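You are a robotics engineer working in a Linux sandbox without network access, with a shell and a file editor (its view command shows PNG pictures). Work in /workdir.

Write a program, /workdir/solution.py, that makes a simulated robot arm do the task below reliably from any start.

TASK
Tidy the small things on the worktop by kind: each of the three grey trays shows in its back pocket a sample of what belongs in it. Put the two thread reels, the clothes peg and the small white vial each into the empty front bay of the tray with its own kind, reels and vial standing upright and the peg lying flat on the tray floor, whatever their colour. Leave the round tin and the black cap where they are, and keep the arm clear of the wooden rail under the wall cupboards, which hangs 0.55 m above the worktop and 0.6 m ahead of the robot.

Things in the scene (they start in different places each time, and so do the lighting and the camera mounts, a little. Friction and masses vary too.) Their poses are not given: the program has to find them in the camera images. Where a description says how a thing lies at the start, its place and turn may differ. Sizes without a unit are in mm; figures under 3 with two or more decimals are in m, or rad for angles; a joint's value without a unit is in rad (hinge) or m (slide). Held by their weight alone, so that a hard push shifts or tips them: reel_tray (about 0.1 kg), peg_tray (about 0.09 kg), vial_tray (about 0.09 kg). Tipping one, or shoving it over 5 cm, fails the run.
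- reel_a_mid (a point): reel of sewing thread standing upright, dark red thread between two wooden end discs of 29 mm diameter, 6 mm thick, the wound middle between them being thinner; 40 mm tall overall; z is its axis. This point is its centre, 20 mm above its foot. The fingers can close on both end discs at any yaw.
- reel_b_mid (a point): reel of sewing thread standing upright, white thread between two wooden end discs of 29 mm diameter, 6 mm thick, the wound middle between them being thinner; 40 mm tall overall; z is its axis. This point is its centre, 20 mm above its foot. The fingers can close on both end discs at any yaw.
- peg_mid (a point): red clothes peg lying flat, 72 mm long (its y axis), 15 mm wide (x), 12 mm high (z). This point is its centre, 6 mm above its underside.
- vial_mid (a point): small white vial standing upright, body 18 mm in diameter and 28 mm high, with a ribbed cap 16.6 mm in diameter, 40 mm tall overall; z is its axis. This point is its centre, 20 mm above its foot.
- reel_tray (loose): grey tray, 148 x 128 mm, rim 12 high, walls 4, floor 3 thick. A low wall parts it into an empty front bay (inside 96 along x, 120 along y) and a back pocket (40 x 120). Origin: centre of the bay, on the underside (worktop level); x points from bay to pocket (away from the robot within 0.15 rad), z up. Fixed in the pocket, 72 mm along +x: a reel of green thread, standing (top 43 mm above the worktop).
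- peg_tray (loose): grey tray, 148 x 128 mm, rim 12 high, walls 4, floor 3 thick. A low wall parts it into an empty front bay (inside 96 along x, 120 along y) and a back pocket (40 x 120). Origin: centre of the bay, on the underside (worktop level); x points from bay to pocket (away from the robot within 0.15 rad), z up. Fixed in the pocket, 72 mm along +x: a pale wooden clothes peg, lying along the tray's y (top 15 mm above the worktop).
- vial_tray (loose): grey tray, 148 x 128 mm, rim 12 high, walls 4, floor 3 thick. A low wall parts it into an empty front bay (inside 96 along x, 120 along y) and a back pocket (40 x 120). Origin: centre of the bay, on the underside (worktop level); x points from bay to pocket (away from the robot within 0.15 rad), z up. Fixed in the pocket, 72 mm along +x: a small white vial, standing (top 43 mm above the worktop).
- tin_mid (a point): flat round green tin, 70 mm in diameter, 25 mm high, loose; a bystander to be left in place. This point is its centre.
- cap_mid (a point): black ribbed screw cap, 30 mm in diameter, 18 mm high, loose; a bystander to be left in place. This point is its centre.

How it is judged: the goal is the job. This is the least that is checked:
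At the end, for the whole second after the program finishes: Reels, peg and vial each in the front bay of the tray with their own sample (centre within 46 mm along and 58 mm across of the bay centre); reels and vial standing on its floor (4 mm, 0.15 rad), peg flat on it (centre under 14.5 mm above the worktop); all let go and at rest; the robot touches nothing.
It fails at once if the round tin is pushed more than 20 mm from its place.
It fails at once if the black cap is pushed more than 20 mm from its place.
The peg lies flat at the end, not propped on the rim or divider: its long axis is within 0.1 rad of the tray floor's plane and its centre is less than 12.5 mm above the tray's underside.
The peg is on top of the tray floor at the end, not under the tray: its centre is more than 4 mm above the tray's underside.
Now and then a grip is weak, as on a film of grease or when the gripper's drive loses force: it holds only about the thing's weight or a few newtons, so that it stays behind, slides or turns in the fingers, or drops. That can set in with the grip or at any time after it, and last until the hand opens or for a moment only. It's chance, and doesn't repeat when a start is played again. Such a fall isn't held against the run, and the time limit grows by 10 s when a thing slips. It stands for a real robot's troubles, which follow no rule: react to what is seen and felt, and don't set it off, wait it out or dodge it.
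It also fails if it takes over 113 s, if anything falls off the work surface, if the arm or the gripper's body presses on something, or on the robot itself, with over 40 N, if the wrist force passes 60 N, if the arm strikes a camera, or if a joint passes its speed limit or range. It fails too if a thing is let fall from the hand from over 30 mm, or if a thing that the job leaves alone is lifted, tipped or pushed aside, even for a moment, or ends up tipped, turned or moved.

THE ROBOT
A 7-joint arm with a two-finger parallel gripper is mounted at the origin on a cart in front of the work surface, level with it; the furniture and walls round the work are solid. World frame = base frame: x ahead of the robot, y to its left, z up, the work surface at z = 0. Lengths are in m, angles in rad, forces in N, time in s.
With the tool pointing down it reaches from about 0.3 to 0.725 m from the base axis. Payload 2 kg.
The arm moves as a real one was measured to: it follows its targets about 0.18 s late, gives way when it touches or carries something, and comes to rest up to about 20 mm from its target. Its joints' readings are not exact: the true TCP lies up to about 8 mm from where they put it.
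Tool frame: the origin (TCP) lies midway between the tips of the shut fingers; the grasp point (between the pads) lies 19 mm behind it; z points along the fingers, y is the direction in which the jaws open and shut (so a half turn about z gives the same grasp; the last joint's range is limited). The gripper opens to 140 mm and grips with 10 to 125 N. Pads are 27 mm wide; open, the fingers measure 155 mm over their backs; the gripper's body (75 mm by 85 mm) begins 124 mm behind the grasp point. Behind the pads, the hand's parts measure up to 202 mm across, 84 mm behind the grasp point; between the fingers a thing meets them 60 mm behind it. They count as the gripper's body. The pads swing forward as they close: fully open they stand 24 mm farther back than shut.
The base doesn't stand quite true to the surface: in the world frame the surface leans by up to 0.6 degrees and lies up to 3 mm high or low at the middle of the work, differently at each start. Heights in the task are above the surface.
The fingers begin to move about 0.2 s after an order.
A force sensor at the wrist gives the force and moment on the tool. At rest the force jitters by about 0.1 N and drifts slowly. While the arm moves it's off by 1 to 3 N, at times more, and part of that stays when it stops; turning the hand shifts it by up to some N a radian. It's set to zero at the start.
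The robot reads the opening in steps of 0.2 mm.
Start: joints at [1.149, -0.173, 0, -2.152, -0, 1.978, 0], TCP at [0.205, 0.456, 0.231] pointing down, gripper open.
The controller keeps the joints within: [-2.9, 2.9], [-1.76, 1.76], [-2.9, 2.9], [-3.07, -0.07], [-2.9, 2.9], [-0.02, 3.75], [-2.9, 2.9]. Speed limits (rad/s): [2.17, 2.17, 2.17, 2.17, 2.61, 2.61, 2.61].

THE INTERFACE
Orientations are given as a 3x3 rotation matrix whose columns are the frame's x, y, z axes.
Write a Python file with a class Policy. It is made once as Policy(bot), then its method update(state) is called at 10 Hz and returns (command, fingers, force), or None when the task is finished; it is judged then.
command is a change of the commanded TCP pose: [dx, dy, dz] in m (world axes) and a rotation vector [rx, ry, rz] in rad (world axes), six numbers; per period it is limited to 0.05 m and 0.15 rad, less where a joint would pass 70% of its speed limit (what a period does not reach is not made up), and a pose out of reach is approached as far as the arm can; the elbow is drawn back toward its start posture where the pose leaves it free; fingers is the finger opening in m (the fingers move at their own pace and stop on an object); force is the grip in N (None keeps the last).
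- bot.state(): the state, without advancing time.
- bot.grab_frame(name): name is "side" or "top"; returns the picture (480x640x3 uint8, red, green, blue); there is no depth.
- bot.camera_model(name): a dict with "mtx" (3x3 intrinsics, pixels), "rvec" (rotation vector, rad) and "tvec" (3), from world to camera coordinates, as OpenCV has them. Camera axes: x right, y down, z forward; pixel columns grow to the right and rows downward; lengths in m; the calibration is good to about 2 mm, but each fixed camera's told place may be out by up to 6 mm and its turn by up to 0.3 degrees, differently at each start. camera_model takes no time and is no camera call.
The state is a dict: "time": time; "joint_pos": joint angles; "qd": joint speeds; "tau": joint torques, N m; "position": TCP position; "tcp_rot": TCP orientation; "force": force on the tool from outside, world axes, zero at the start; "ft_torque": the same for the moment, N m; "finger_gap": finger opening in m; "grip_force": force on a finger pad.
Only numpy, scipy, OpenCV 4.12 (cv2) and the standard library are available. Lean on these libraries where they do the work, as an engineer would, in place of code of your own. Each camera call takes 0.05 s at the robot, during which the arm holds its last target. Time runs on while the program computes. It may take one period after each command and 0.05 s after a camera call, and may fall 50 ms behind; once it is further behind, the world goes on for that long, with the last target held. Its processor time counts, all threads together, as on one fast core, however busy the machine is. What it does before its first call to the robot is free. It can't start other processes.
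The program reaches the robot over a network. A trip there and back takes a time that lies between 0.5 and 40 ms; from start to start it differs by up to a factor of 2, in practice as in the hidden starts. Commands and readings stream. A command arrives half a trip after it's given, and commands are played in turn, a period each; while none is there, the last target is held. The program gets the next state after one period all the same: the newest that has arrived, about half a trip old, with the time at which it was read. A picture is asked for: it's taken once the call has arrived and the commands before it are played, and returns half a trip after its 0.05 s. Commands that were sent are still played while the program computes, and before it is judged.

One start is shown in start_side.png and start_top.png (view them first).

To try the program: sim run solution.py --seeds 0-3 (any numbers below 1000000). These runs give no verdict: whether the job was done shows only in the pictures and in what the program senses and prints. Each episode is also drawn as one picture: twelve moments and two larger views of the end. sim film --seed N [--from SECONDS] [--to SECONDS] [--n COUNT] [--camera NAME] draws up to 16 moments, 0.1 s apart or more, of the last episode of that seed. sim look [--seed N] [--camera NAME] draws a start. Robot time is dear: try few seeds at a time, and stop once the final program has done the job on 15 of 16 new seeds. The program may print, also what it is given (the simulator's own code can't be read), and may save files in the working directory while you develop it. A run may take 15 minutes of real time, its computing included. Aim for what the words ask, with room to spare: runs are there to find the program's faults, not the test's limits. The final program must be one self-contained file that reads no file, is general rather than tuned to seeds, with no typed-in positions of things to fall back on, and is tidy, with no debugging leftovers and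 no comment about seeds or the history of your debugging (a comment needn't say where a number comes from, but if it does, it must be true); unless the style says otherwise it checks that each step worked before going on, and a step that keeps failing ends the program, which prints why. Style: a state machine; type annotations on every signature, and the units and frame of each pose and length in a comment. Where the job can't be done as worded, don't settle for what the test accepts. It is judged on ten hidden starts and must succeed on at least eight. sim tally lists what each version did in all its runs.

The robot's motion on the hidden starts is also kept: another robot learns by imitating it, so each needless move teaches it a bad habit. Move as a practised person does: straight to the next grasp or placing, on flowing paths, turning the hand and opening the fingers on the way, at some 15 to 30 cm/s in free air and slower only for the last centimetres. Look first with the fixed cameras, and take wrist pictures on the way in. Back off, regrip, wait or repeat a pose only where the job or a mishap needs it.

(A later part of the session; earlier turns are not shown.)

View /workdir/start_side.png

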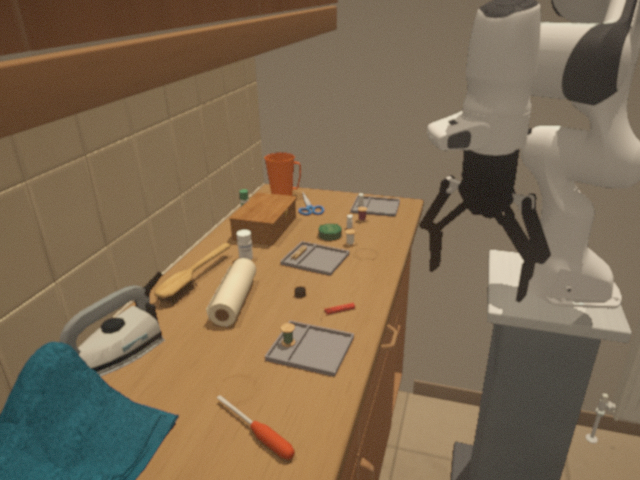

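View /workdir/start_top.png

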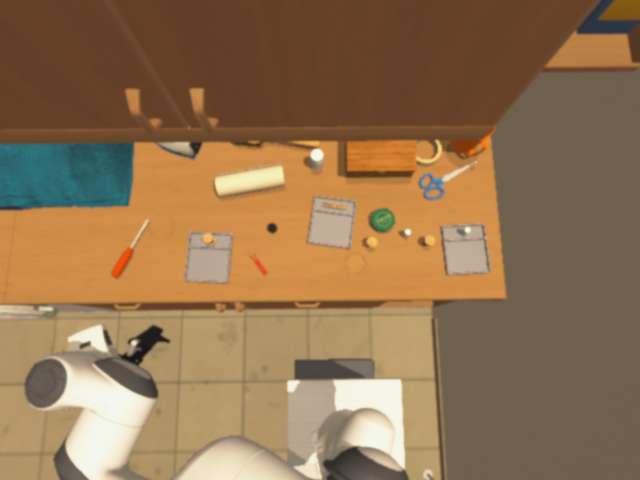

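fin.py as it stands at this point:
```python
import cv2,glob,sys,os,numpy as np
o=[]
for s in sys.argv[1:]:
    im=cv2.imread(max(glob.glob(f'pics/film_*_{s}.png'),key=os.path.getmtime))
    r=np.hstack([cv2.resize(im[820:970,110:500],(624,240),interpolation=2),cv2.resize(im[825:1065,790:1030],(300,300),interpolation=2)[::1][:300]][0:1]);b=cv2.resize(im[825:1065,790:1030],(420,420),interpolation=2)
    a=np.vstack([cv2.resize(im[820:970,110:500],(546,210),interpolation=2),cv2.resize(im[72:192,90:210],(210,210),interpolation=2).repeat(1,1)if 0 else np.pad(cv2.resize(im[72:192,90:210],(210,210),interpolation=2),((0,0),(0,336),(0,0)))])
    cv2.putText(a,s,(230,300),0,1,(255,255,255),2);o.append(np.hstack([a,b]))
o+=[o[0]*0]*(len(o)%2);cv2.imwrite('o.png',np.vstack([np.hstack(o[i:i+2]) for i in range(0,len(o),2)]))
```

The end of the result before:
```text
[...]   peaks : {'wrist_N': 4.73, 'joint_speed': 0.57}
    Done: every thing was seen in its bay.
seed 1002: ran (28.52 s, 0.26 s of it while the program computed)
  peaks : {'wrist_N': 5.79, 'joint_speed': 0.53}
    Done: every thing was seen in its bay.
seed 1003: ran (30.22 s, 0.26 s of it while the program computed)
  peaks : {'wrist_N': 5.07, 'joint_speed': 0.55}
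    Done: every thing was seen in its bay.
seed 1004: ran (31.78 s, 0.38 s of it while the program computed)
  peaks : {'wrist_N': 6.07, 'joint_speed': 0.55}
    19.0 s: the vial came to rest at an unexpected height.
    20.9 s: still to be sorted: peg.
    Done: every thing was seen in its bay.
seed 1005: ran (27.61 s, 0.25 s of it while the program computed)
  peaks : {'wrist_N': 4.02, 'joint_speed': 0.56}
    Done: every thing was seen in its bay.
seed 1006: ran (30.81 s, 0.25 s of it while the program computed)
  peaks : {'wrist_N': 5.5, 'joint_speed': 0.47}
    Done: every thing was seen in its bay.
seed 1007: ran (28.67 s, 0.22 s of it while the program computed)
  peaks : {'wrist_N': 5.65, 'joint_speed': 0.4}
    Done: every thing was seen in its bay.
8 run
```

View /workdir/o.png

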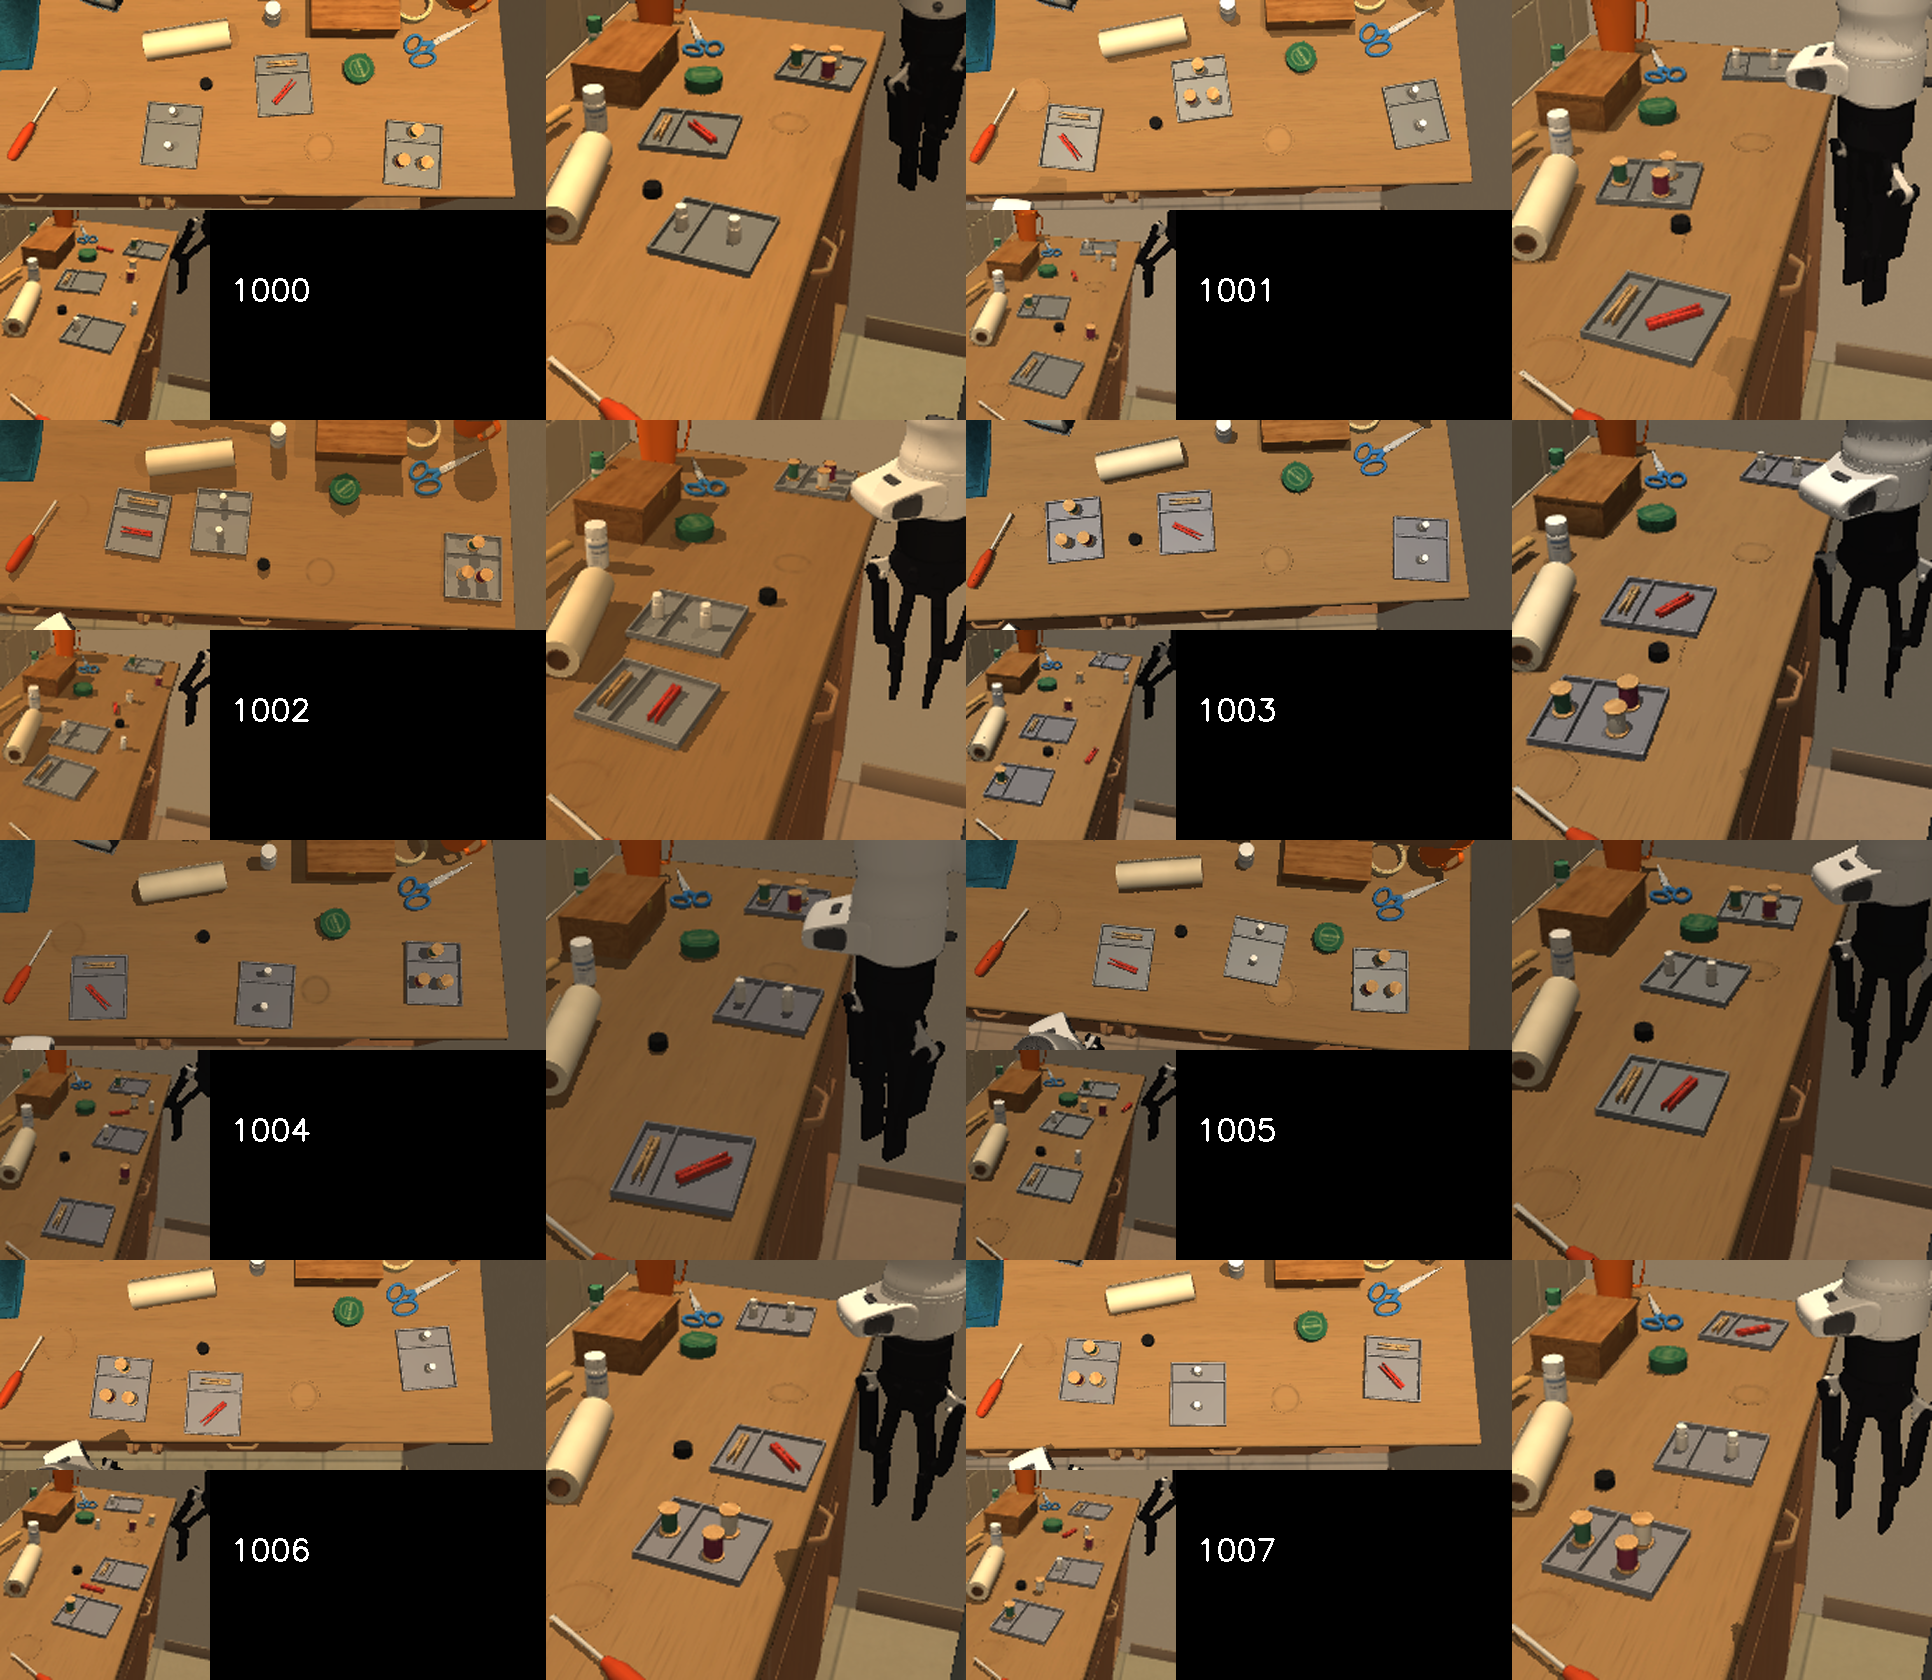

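```bash
cd /workdir; cat src/*.py | cmp - solution.py; sim run solution.py --seeds 1008-1015 | grep -vE 'drawn|printed'; python3 fin.py $(seq 1008 1015)
```

View /workdir/o.png

```text
seed 1008: ran (29.43 s, 0.27 s of it while the program computed)
  peaks (forces smoothed over 0.04 s; joint_speed as a share of its limit): {'wrist_N': 4.85, 'joint_speed': 0.36}
    Done: every thing was seen in its bay.
seed 1009: ran (30.03 s, 0.28 s of it while the program computed)
  peaks (forces smoothed over 0.04 s; joint_speed as a share of its limit): {'wrist_N': 5.98, 'joint_speed': 0.47}
    Done: every thing was seen in its bay.
seed 1010: ran (31.7 s, 0.24 s of it while the program computed)
  peaks (forces smoothed over 0.04 s; joint_speed as a share of its limit): {'wrist_N': 4.4, 'joint_speed': 0.55}
    3.5 s: the grip on the reel is weak.
    Done: every thing was seen in its bay.
seed 1011: ran (28.34 s, 0.28 s of it while the program computed)
  peaks (forces smoothed over 0.04 s; joint_speed as a share of its limit): {'wrist_N': 4.58, 'joint_speed': 0.54}
    Done: every thing was seen in its bay.
seed 1012: ran (28.62 s, 0.25 s of it while the program computed)
  peaks (forces smoothed over 0.04 s; joint_speed as a share of its limit): {'wrist_N': 4.15, 'joint_speed': 0.37}
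    Done: every thing was seen in its bay.
seed 1013: ran (28.21 s, 0.25 s of it while the program computed)
  peaks (forces smoothed over 0.04 s; joint_speed as a share of its limit): {'wrist_N': 5.42, 'joint_speed': 0.45}
    Done: every thing was seen in its bay.
seed 1014: ran (29.62 s, 0.27 s of it while the program computed)
  peaks (forces smoothed over 0.04 s; joint_speed as a share of its limit): {'wrist_N': 5.3, 'joint_speed': 0.4}
    Done: every thing was seen in its bay.
seed 1015: ran (31.42 s, 0.4 s of it while the program computed)
  peaks (forces smoothed over 0.04 s; joint_speed as a share of its limit): {'wrist_N': 7.29, 'joint_speed': 0.36}
    8.2 s: the vial came to rest at an unexpected height.
    9.8 s: still to be sorted: peg and reel and reel.
    Done: every thing was seen in its bay.
8 run
```

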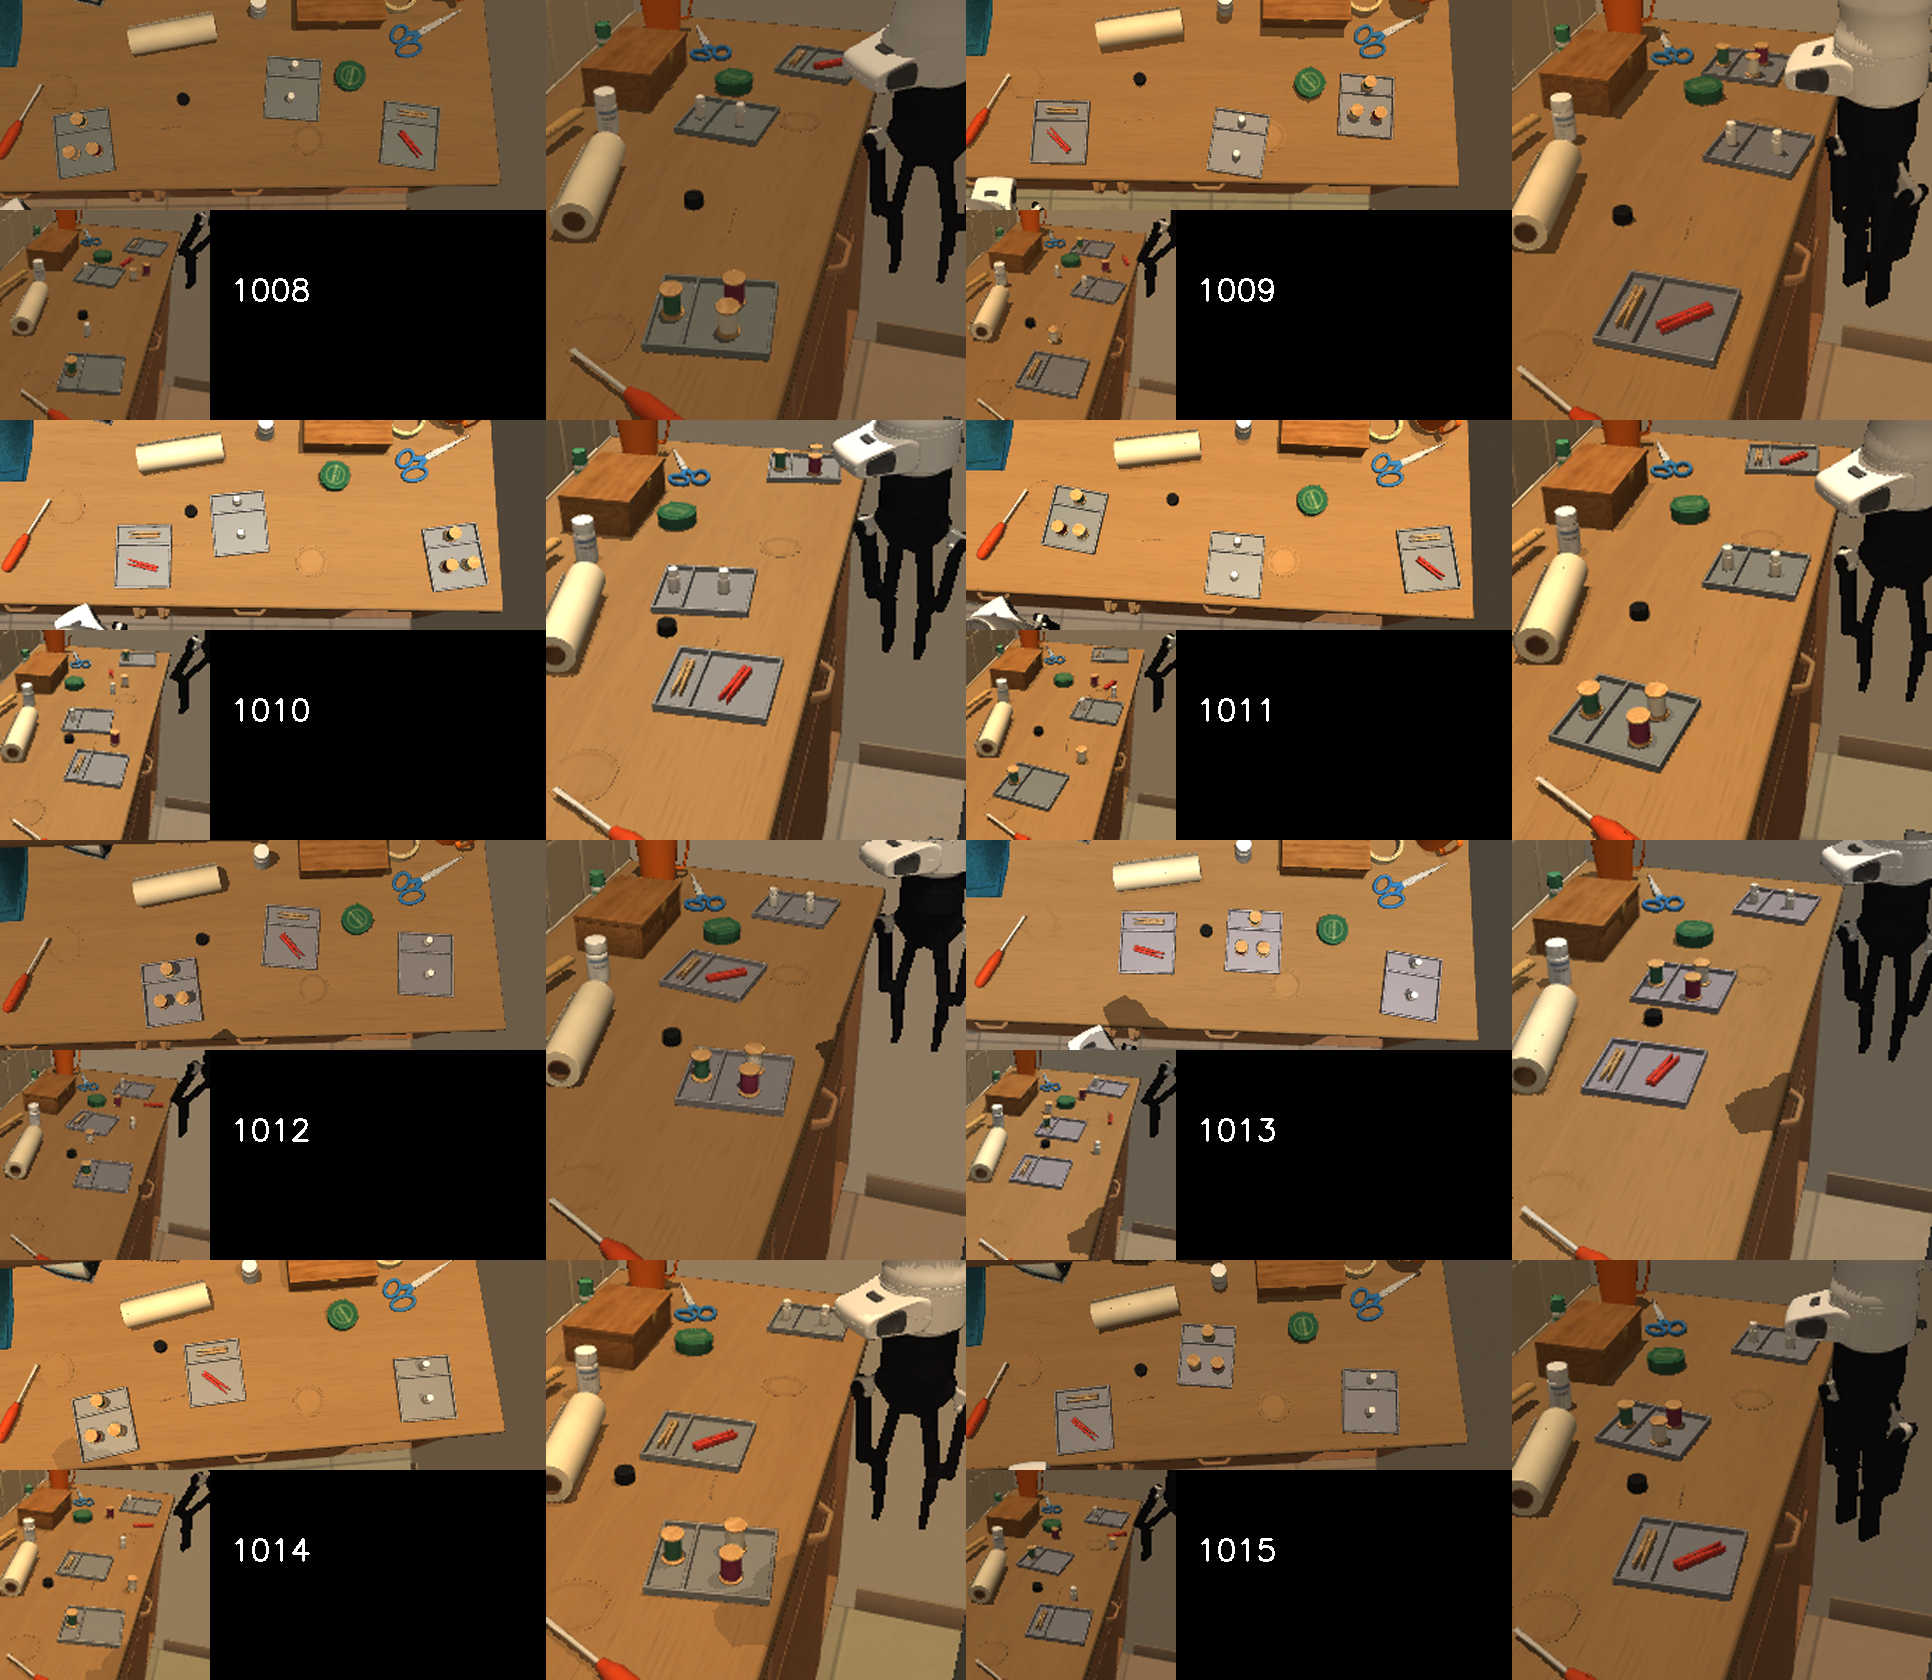

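```bash
cd /workdir; sim film --seed 1015 --from 3 --to 8.6 --n 16 --camera side; sim film --seed 1004 --from 15 --to 19.4 --n 16 --camera side; grep -n -B22 -A6 'unexpected height' solution.py; sim tally | tail -12; grep -nE 'open\(|imread|imwrite|seed' solution.py; wc -l solution.py
```

```text
picture: /workdir/pics/part_2_1015.png
picture: /workdir/pics/part_3_1004.png
1219-        floor = job.place.pos[2]
1220-        creep = [job.place.at_height(floor - depth) for depth in np.arange(0.0, 0.02, 0.0015)]
1221-        for hand in arm.paced(arc(arm.hand, job.place.at_height(floor + 0.001))[:-1] + creep):
1222-            yield arm.command(hand)
1223-            if arm.gap() < EMPTY:
1224-                return self._mishap(f"the {name} slipped out", Phase.REVIEW)
1225-            lifting_off = arm.motion[2] > 0.0 and hand.pos[2] < 0.045
1226-            if lifting_off and arm.state["grip_force"] < WEAK_GRIP:
1227-                arm.stop(0.004)
1228-                return self._mishap(f"the grip on the {name} is weak", Phase.REGRIP)
1229-            if self._touching(job.place):
1230-                arm.stop(0.0005)
1231-                return Phase.RELEASE
1232-        arm.stop(0.0)
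1233-        return self._mishap(f"the {name} was not felt to touch down", Phase.RELEASE)
1234-
1235-    def _release(self) -> Step:
1236-        """Let go, and go on at once unless the thing came down in a doubtful way."""
1237-        job = self.job
1238-        yield from self._open(job.release)
1239-        self.scene.things = [job.result if thing is job.thing else thing for thing in self.scene.things]
1240-        if abs(self.arm.position()[2] - job.place.pos[2]) > 0.007:
1241:            return self._mishap(f"the {job.thing.kind.name} came to rest at an unexpected height", Phase.REVIEW)
1242-        if job.result.toppled():
1243-            return self._mishap(f"the {job.thing.kind.name} had to be moved before it can be stood up", Phase.REVIEW)
1244-        return Phase.REACH if self.scene.unsorted() else Phase.REVIEW
1245-
1246-    def _review(self) -> Step:
1247-        """Draw back until every thing is in view, and carry on with whatever is not sorted."""
version 2, mot.py: 1 runs, on seeds 0; peak wrist force 1 N, highest fall 0 mm, largest shift of a thing to be left alone 0 mm
version 3, dev.py: 5 runs, on seeds 0-4; peak wrist force 10 N, highest fall 0 mm, largest shift of a thing to be left alone 0 mm
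version 4, dev.py: 4 runs, on seeds 0-3; peak wrist force 12 N, highest fall 0 mm, largest shift of a thing to be left alone 0 mm
version 5, dev.py: 3 runs, on seeds 4-6; peak wrist force 12 N, highest fall 0 mm, largest shift of a thing to be left alone 0 mm
version 6, dev.py: 4 runs, on seeds 7-10; peak wrist force 19 N, highest fall 66 mm, largest shift of a thing to be left alone 0 mm
version 7, dev.py: 2 runs, on seeds 9-10; peak wrist force 6 N, highest fall 0 mm, largest shift of a thing to be left alone 0 mm
version 8, dev.py: 4 runs, on seeds 11-14; peak wrist force 29 N, highest fall 58 mm, largest shift of a thing to be left alone 0 mm
version 9, dev.py: 3 runs, on seeds 11-13; peak wrist force 18 N, highest fall 50 mm, largest shift of a thing to be left alone 0 mm
version 10, grab.py: 48 runs, on seeds 32-79; peak wrist force 0 N, highest fall 0 mm, largest shift of a thing to be left alone 0 mm
version 11, dev.py: 4 runs, on seeds 13,20,23,70; peak wrist force 16 N, highest fall 58 mm, largest shift of a thing to be left alone 2 mm
version 12, dev.py: 3 runs, on seeds 13,20,23; peak wrist force 8 N, highest fall 58 mm, largest shift of a thing to be left alone 4 mm
version 13, solution.py as it stands: 16 runs, on seeds 1000-1015; peak wrist force 7 N, highest fall 0 mm, largest shift of a thing to be left alone 0 mm
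1136:    def _open(self, opening: float) -> Generator[Command, None, None]:
1195:            yield from self._open(grasp.opening)
1211:        yield from self._open(min(self.job.release, self.job.grasp.opening))
1238:        yield from self._open(job.release)
1269 solution.py
```

View /workdir/pics/part_2_1015.png

View /workdir/pics/part_3_1004.png

```bash
cd /workdir; sim tally
```

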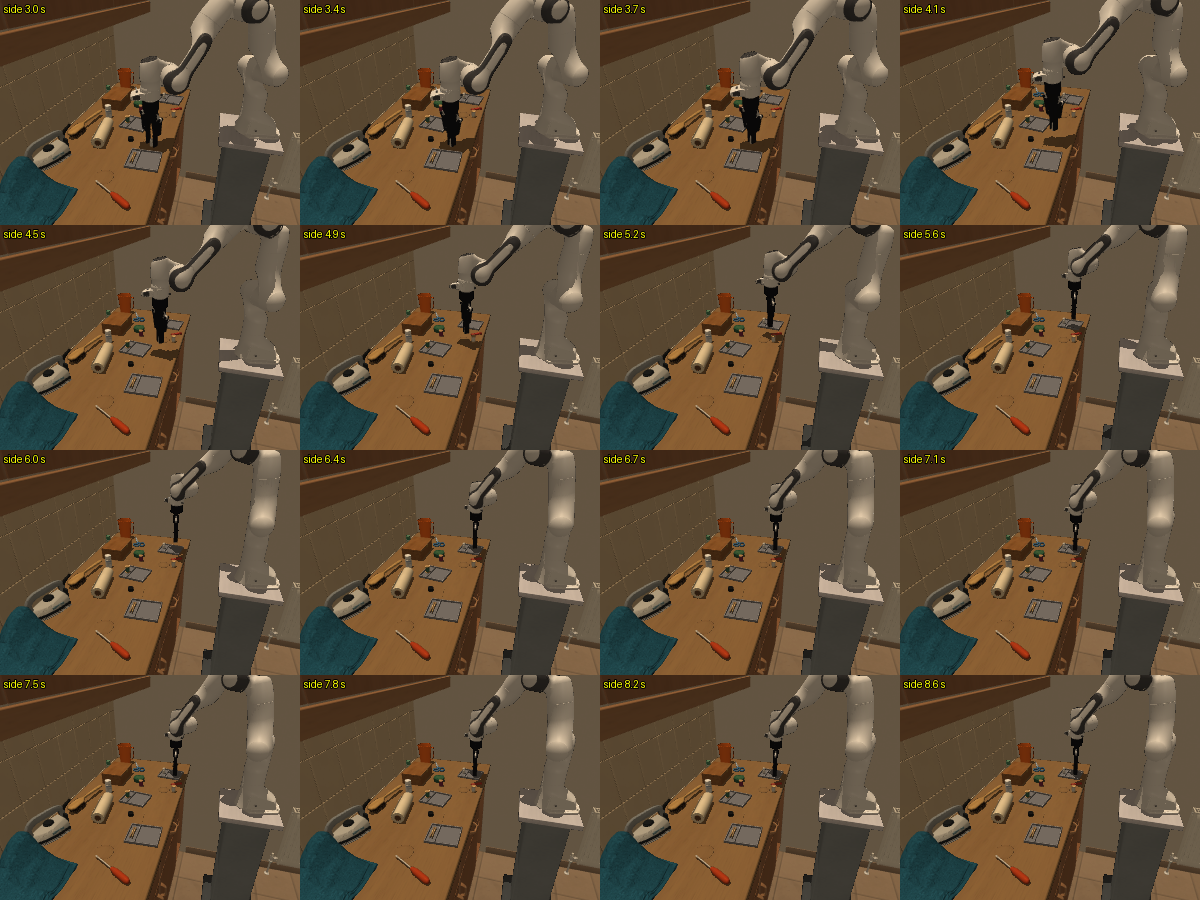

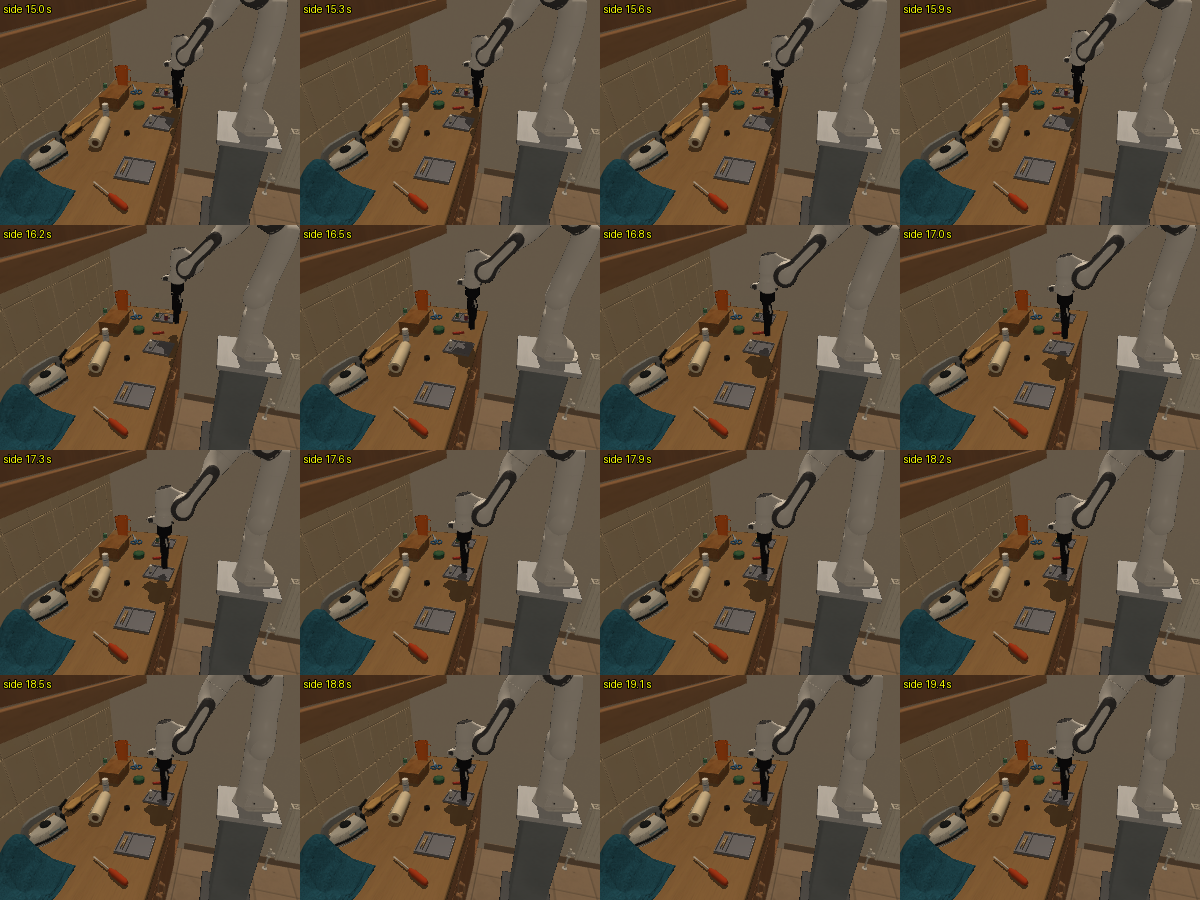

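```text
versions 1-1: 32 runs
version 2, mot.py: 1 runs, on seeds 0; peak wrist force 1 N, highest fall 0 mm, largest shift of a thing to be left alone 0 mm
version 3, dev.py: 5 runs, on seeds 0-4; peak wrist force 10 N, highest fall 0 mm, largest shift of a thing to be left alone 0 mm
version 4, dev.py: 4 runs, on seeds 0-3; peak wrist force 12 N, highest fall 0 mm, largest shift of a thing to be left alone 0 mm
version 5, dev.py: 3 runs, on seeds 4-6; peak wrist force 12 N, highest fall 0 mm, largest shift of a thing to be left alone 0 mm
version 6, dev.py: 4 runs, on seeds 7-10; peak wrist force 19 N, highest fall 66 mm, largest shift of a thing to be left alone 0 mm
version 7, dev.py: 2 runs, on seeds 9-10; peak wrist force 6 N, highest fall 0 mm, largest shift of a thing to be left alone 0 mm
version 8, dev.py: 4 runs, on seeds 11-14; peak wrist force 29 N, highest fall 58 mm, largest shift of a thing to be left alone 0 mm
version 9, dev.py: 3 runs, on seeds 11-13; peak wrist force 18 N, highest fall 50 mm, largest shift of a thing to be left alone 0 mm
version 10, grab.py: 48 runs, on seeds 32-79; peak wrist force 0 N, highest fall 0 mm, largest shift of a thing to be left alone 0 mm
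version 11, dev.py: 4 runs, on seeds 13,20,23,70; peak wrist force 16 N, highest fall 58 mm, largest shift of a thing to be left alone 2 mm
version 12, dev.py: 3 runs, on seeds 13,20,23; peak wrist force 8 N, highest fall 58 mm, largest shift of a thing to be left alone 4 mm
version 13, solution.py as it stands: 16 runs, on seeds 1000-1015; peak wrist force 7 N, highest fall 0 mm, largest shift of a thing to be left alone 0 mm
```

```bash
cd /workdir; cat x_drop.py | head -50; ls -t pics | head -30; for s in 13 20 23; do sim film --seed $s --n 16 --camera top; done; ls -t | head -20
```

```text

class Policy(Policy):
    def __init__(s,bot):
        super().__init__(bot);s.rng=np.random.default_rng(int(abs(s.top.centre[0])*1e7));s.todo=set(s.rng.choice(['reel','vial','peg'],2,replace=False,p=[.42,.42,.16]))
    def _carry(s):
        g=super()._carry();n=s.job.thing.kind.name
        if n not in s.todo:return (yield from g)
        s.todo.remove(n);k=s.rng.integers(3,len(arc(s.arm.hand,s.job.place))-7);print('INJECT drop',n,k)
        try:
            for i in range(999):
                if i==k:s.arm.opening=s.job.grasp.width+.002
                if i==k+2:s.arm.opening=0
                yield next(g)
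        except StopIteration as e:return e.value
part_3_1004.png
part_2_1015.png
film_129_1015.png
film_129_1014.png
film_129_1013.png
film_129_1012.png
film_129_1011.png
film_129_1010.png
film_129_1009.png
film_129_1008.png
film_121_1007.png
film_121_1006.png
film_121_1005.png
film_121_1004.png
film_121_1003.png
film_121_1002.png
film_121_1001.png
film_121_1000.png
film_113_23.png
film_113_20.png
film_113_13.png
film_110_70.png
film_110_23.png
film_110_20.png
film_110_13.png
film_58_13.png
film_58_12.png
film_58_11.png
part_1_12.png
part_0_13.png
picture: /workdir/pics/part_4_13.png
picture: /workdir/pics/part_5_20.png
picture: /workdir/pics/part_6_23.png
pics
o.png
fin.py
solution.py
data
run.log
dev.py
mc.py
v.py
tail.py
src
tr.py
det.py
grab.py
z.png
zoom.py
x_drop.py
fitd.py
ed.py
fitd3.py
```

```bash
cd /workdir; cat run.log | grep -vE 'drawn|printed' | cut -c1-160 | head -60; python3 -c "
import cv2,numpy as np
cv2.imwrite('o.png',np.vstack([cv2.imread('pics/'+f) for f in ['part_4_13.png','part_5_20.png','part_6_23.png']]))"; ls -t data | head
```

View /workdir/o.png

```text
seed 13: ran (45.45 s, 0.78 s of it while the program computed)
  peaks (forces smoothed over 0.04 s; joint_speed as a share of its limit): {'wrist_N': 8.19, 'joint_speed': 0.69}
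    3.2 grip peg err [-0.1  0.1 -0.6] shift [-0.6 -4.6  2. ] yaw 2.2 lean 0.0 open 43 gap 13.3 gf 26 F [ 0.6 -1.2  3.6] CARRY
    5.8   set err [-0.1 -0.3 -1. ] gap 13.3 F [ 0.  -0.9  3.1] RELEASE
    8.8 grip reel err [ 0.1 -0.3 -0.3] shift [-1.9 -5.4  1.1] yaw 0.8 lean 0.0 open 57 gap 25.6 gf 24 F [-0.3  0.1  4.5] CARRY
    INJECT drop reel 8
    9.0 s: the grip on the reel is weak.
    9.0   set err [ 90.2 317.1  -3.3] gap 27.0 F [0.3 0.1 0. ] REGRIP
    9.8 grip reel err [-0.8  0.1  0.4] shift [-1.9 -5.4  1.1] yaw 0.8 lean 0.0 open 57 gap 25.4 gf 24 F [0.2 0.4 2.6] CARRY
    12.8   set err [ 0.4 -0.1  0.6] gap 25.4 F [-0.5  0.4  2.3] RELEASE
    15.8 grip reel err [-0.8 -1.3 -0.9] shift [-2.7 -4.   1.2] yaw 0.8 lean 0.0 open 57 gap 26.2 gf 24 F [0.2 0.4 1.5] CARRY
    18.6   set err [ 0.5 -0.5 -2.4] gap 26.1 F [-0.3  0.   3.1] RELEASE
    21.9 grip vial err [ 0.3  1.  -0.8] shift [-2.6 -3.8  1.6] yaw 0.5 lean 0.0 open 46 gap 16.6 gf 27 F [0.9 1.1 0.7] CARRY
    INJECT drop vial 13
    23.7 s: the vial slipped out.
    23.7   set err [   7.9 -213.1   68.3] gap 0.6 F [ 2.1 -0.5 -1.3] REVIEW
    25.7 s: still to be sorted: vial.
    25.7 review [('peg', '', [1.0, -2.0]), ('vial', 'lying', [-35.0, -217.0]), ('reel', '', [1.0, 28.0]), ('reel', '', [1.0, -23.0])] REACH
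    28.5 grip vial TOPPLED err [1.2 1.1 4.9] shift [-1.4 -4.3  2.2] yaw 0.1 lean -0.0 open 60 gap 38.2 gf 28 F [0.8 0.7 3. ] CARRY
    30.4   set err [0.8 2.  4.7] gap 38.2 F [0.6 0.7 3.9] RELEASE
    30.7 s: the vial had to be moved before it can be stood up.
    32.7 s: still to be sorted: vial.
    32.7 review [('peg', '', [1.0, -3.0]), ('vial', 'lying', [-130.0, -195.0]), ('reel', '', [1.0, 28.0]), ('reel', '', [1.0, -23.0])] REACH
    37.0 grip vial TOPPLED err [ 0.3 -0.3 -0.3] shift [ 0.8 -4.9  2.3] yaw 1.6 lean 0.8 open 46 gap 15.9 gf 27 F [-0.1  1.3 -0.6] CARRY
    41.4   set err [ 0.1 -0.5 -3.2] gap 15.9 F [-0.5 -2.1  1.8] RELEASE
    43.9 review [('peg', '', [1.0, -3.0]), ('vial', '', [-2.0, -1.0]), ('reel', '', [1.0, 29.0]), ('reel', '', [1.0, -23.0])] DONE
    Done: every thing was seen in its bay.
    q [-0.6 -0.5 -0.3 -2.9 -0.6  1.8 -2.3] [ 1.1  0.5  0.4 -2.   1.4  2.7  0.6]
    KEY 0.08920
seed 20: ran (52.99 s, 0.86 s of it while the program computed)
  peaks (forces smoothed over 0.04 s; joint_speed as a share of its limit): {'wrist_N': 4.94, 'joint_speed': 0.69}
    4.2 grip vial err [-0.4 -0.4 -1.4] shift [2.2 3.4 2. ] yaw 0.5 lean 0.0 open 46 gap 16.6 gf 27 F [ 1.  -0.4  3.3] CARRY
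    INJECT drop vial 8
    5.5 s: the vial slipped out.
    5.5   set err [-2.5 -3.9 67.4] gap 0.6 F [1.2 1.2 1.7] REVIEW
    7.5 s: still to be sorted: peg and vial and reel and reel.
    7.5 review [('peg', '', [1.0, 132.0]), ('vial', 'lying', [-18.0, 13.0]), ('reel', '', [106.0, -220.0]), ('reel', '', [84.0, -547.0])] REACH
    11.9 grip vial TOPPLED err [0.7 1.1 0.3] shift [5.1 2.1 2.2] yaw 1.8 lean 0.8 open 32 gap 16.0 gf 26 F [-1.1  0.  -1.2] CARRY
    16.6 s: the vial was not felt to touch down.
    16.6   set err [-0.2  0.9 -8.5] gap 16.0 F [-1.  -2.3  3. ] RELEASE
    16.9 s: the vial came to rest at an unexpected height.
    19.4 s: still to be sorted: peg and reel and reel.
    19.4 review [('peg', '', [3.0, 133.0]), ('vial', '', [-4.0, 1.0]), ('reel', '', [106.0, -220.0]), ('reel', '', [84.0, -547.0])] REACH
    23.3 grip peg err [ 1.6 -1.3 -0.3] shift [2.2 3.2 2.2] yaw 0.2 lean -0.0 open 43 gap 13.3 gf 26 F [ 2.2 -0.4  1.6] CARRY
    26.0   set err [0.8 0.1 1.3] gap 13.3 F [0.2 0.6 4.2] RELEASE
    29.2 grip reel err [ 0.3  0.  -0.3] shift [2.3 3.4 2. ] yaw 0.5 lean 0.0 open 57 gap 25.9 gf 24 F [0.8 0.6 1.9] CARRY
    INJECT drop reel 22
    32.0 s: the reel slipped out.
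    32.0   set err [-1.1 -1.4 65.3] gap 0.0 F [-0.4  2.4  1.4] REVIEW
    33.8 s: still to be sorted: reel and reel.
    33.8 review [('peg', '', [1.0, -3.0]), ('reel', 'lying', [-26.0, 21.0]), ('vial', '', [-4.0, 2.0]), ('reel', '', [107.0, -220.0])] REACH
    38.3 grip reel TOPPLED err [-0.1 -0.6 -0.8] shift [ 3.8  2.6 -0.4] yaw -0.4 lean 0.8 open 57 gap 24.5 gf 24 F [ 2.7 -1.6 -1.8] CARRY
    42.8   set err [ 2.   2.5 -2.3] gap 24.5 F [ 1.2 -0.3  3.6] RELEASE
    46.5 grip reel err [-0.3  0.1 -0.9] shift [3.8 2.7 1. ] yaw -0.3 lean -0.0 open 49 gap 26.1 gf 24 F [ 1.7 -1.5  3.5] CARRY
    49.5   set err [ 0.2 -0.7 -1.9] gap 26.1 F [ 1.5 -4.5  4.6] RELEASE
    51.5 review [('peg', '', [0.0, -3.0]), ('vial', '', [-4.0, 2.0]), ('reel', '', [-2.0, 22.0]), ('reel', '', [8.0, -30.0])] DONE
    Done: every thing was seen in its bay.
    q [-0.7 -0.6 -0.6 -2.9 -1.4  1.6 -2.7] [ 1.1  0.9  0.7 -1.4  0.8  2.6  2.4]
    KEY 0.05979
seed 23: ran (69.25 s, 1.43 s of it while the program computed)
d23.pkl
d13.pkl
d20.pkl
d70.pkl
s79.pkl
s77.pkl
s78.pkl
s76.pkl
s75.pkl
s72.pkl
```

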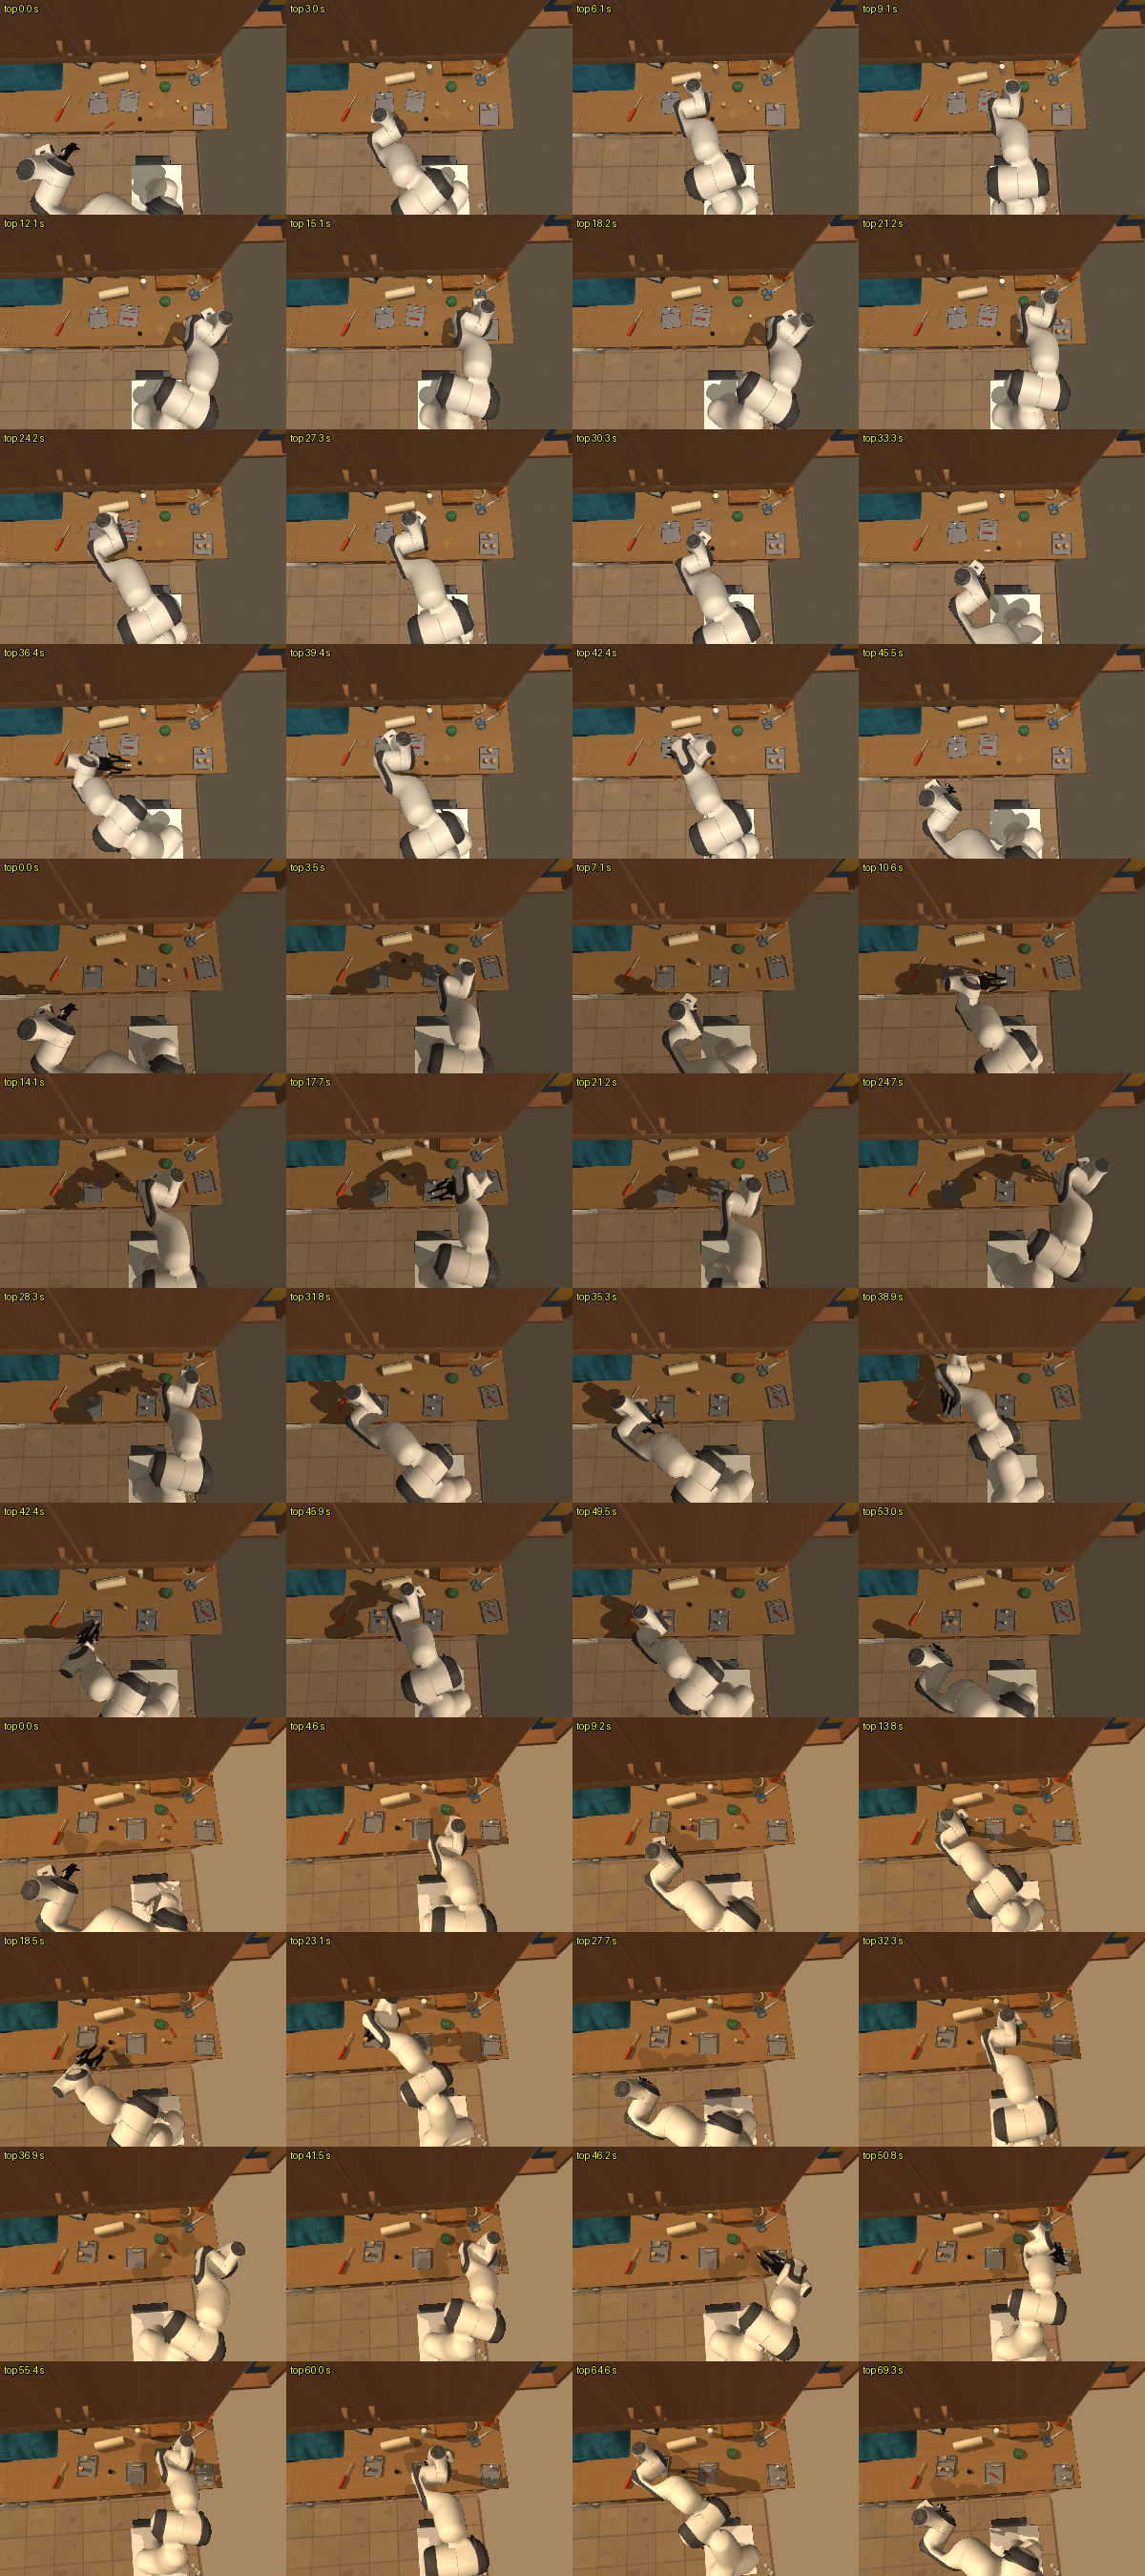

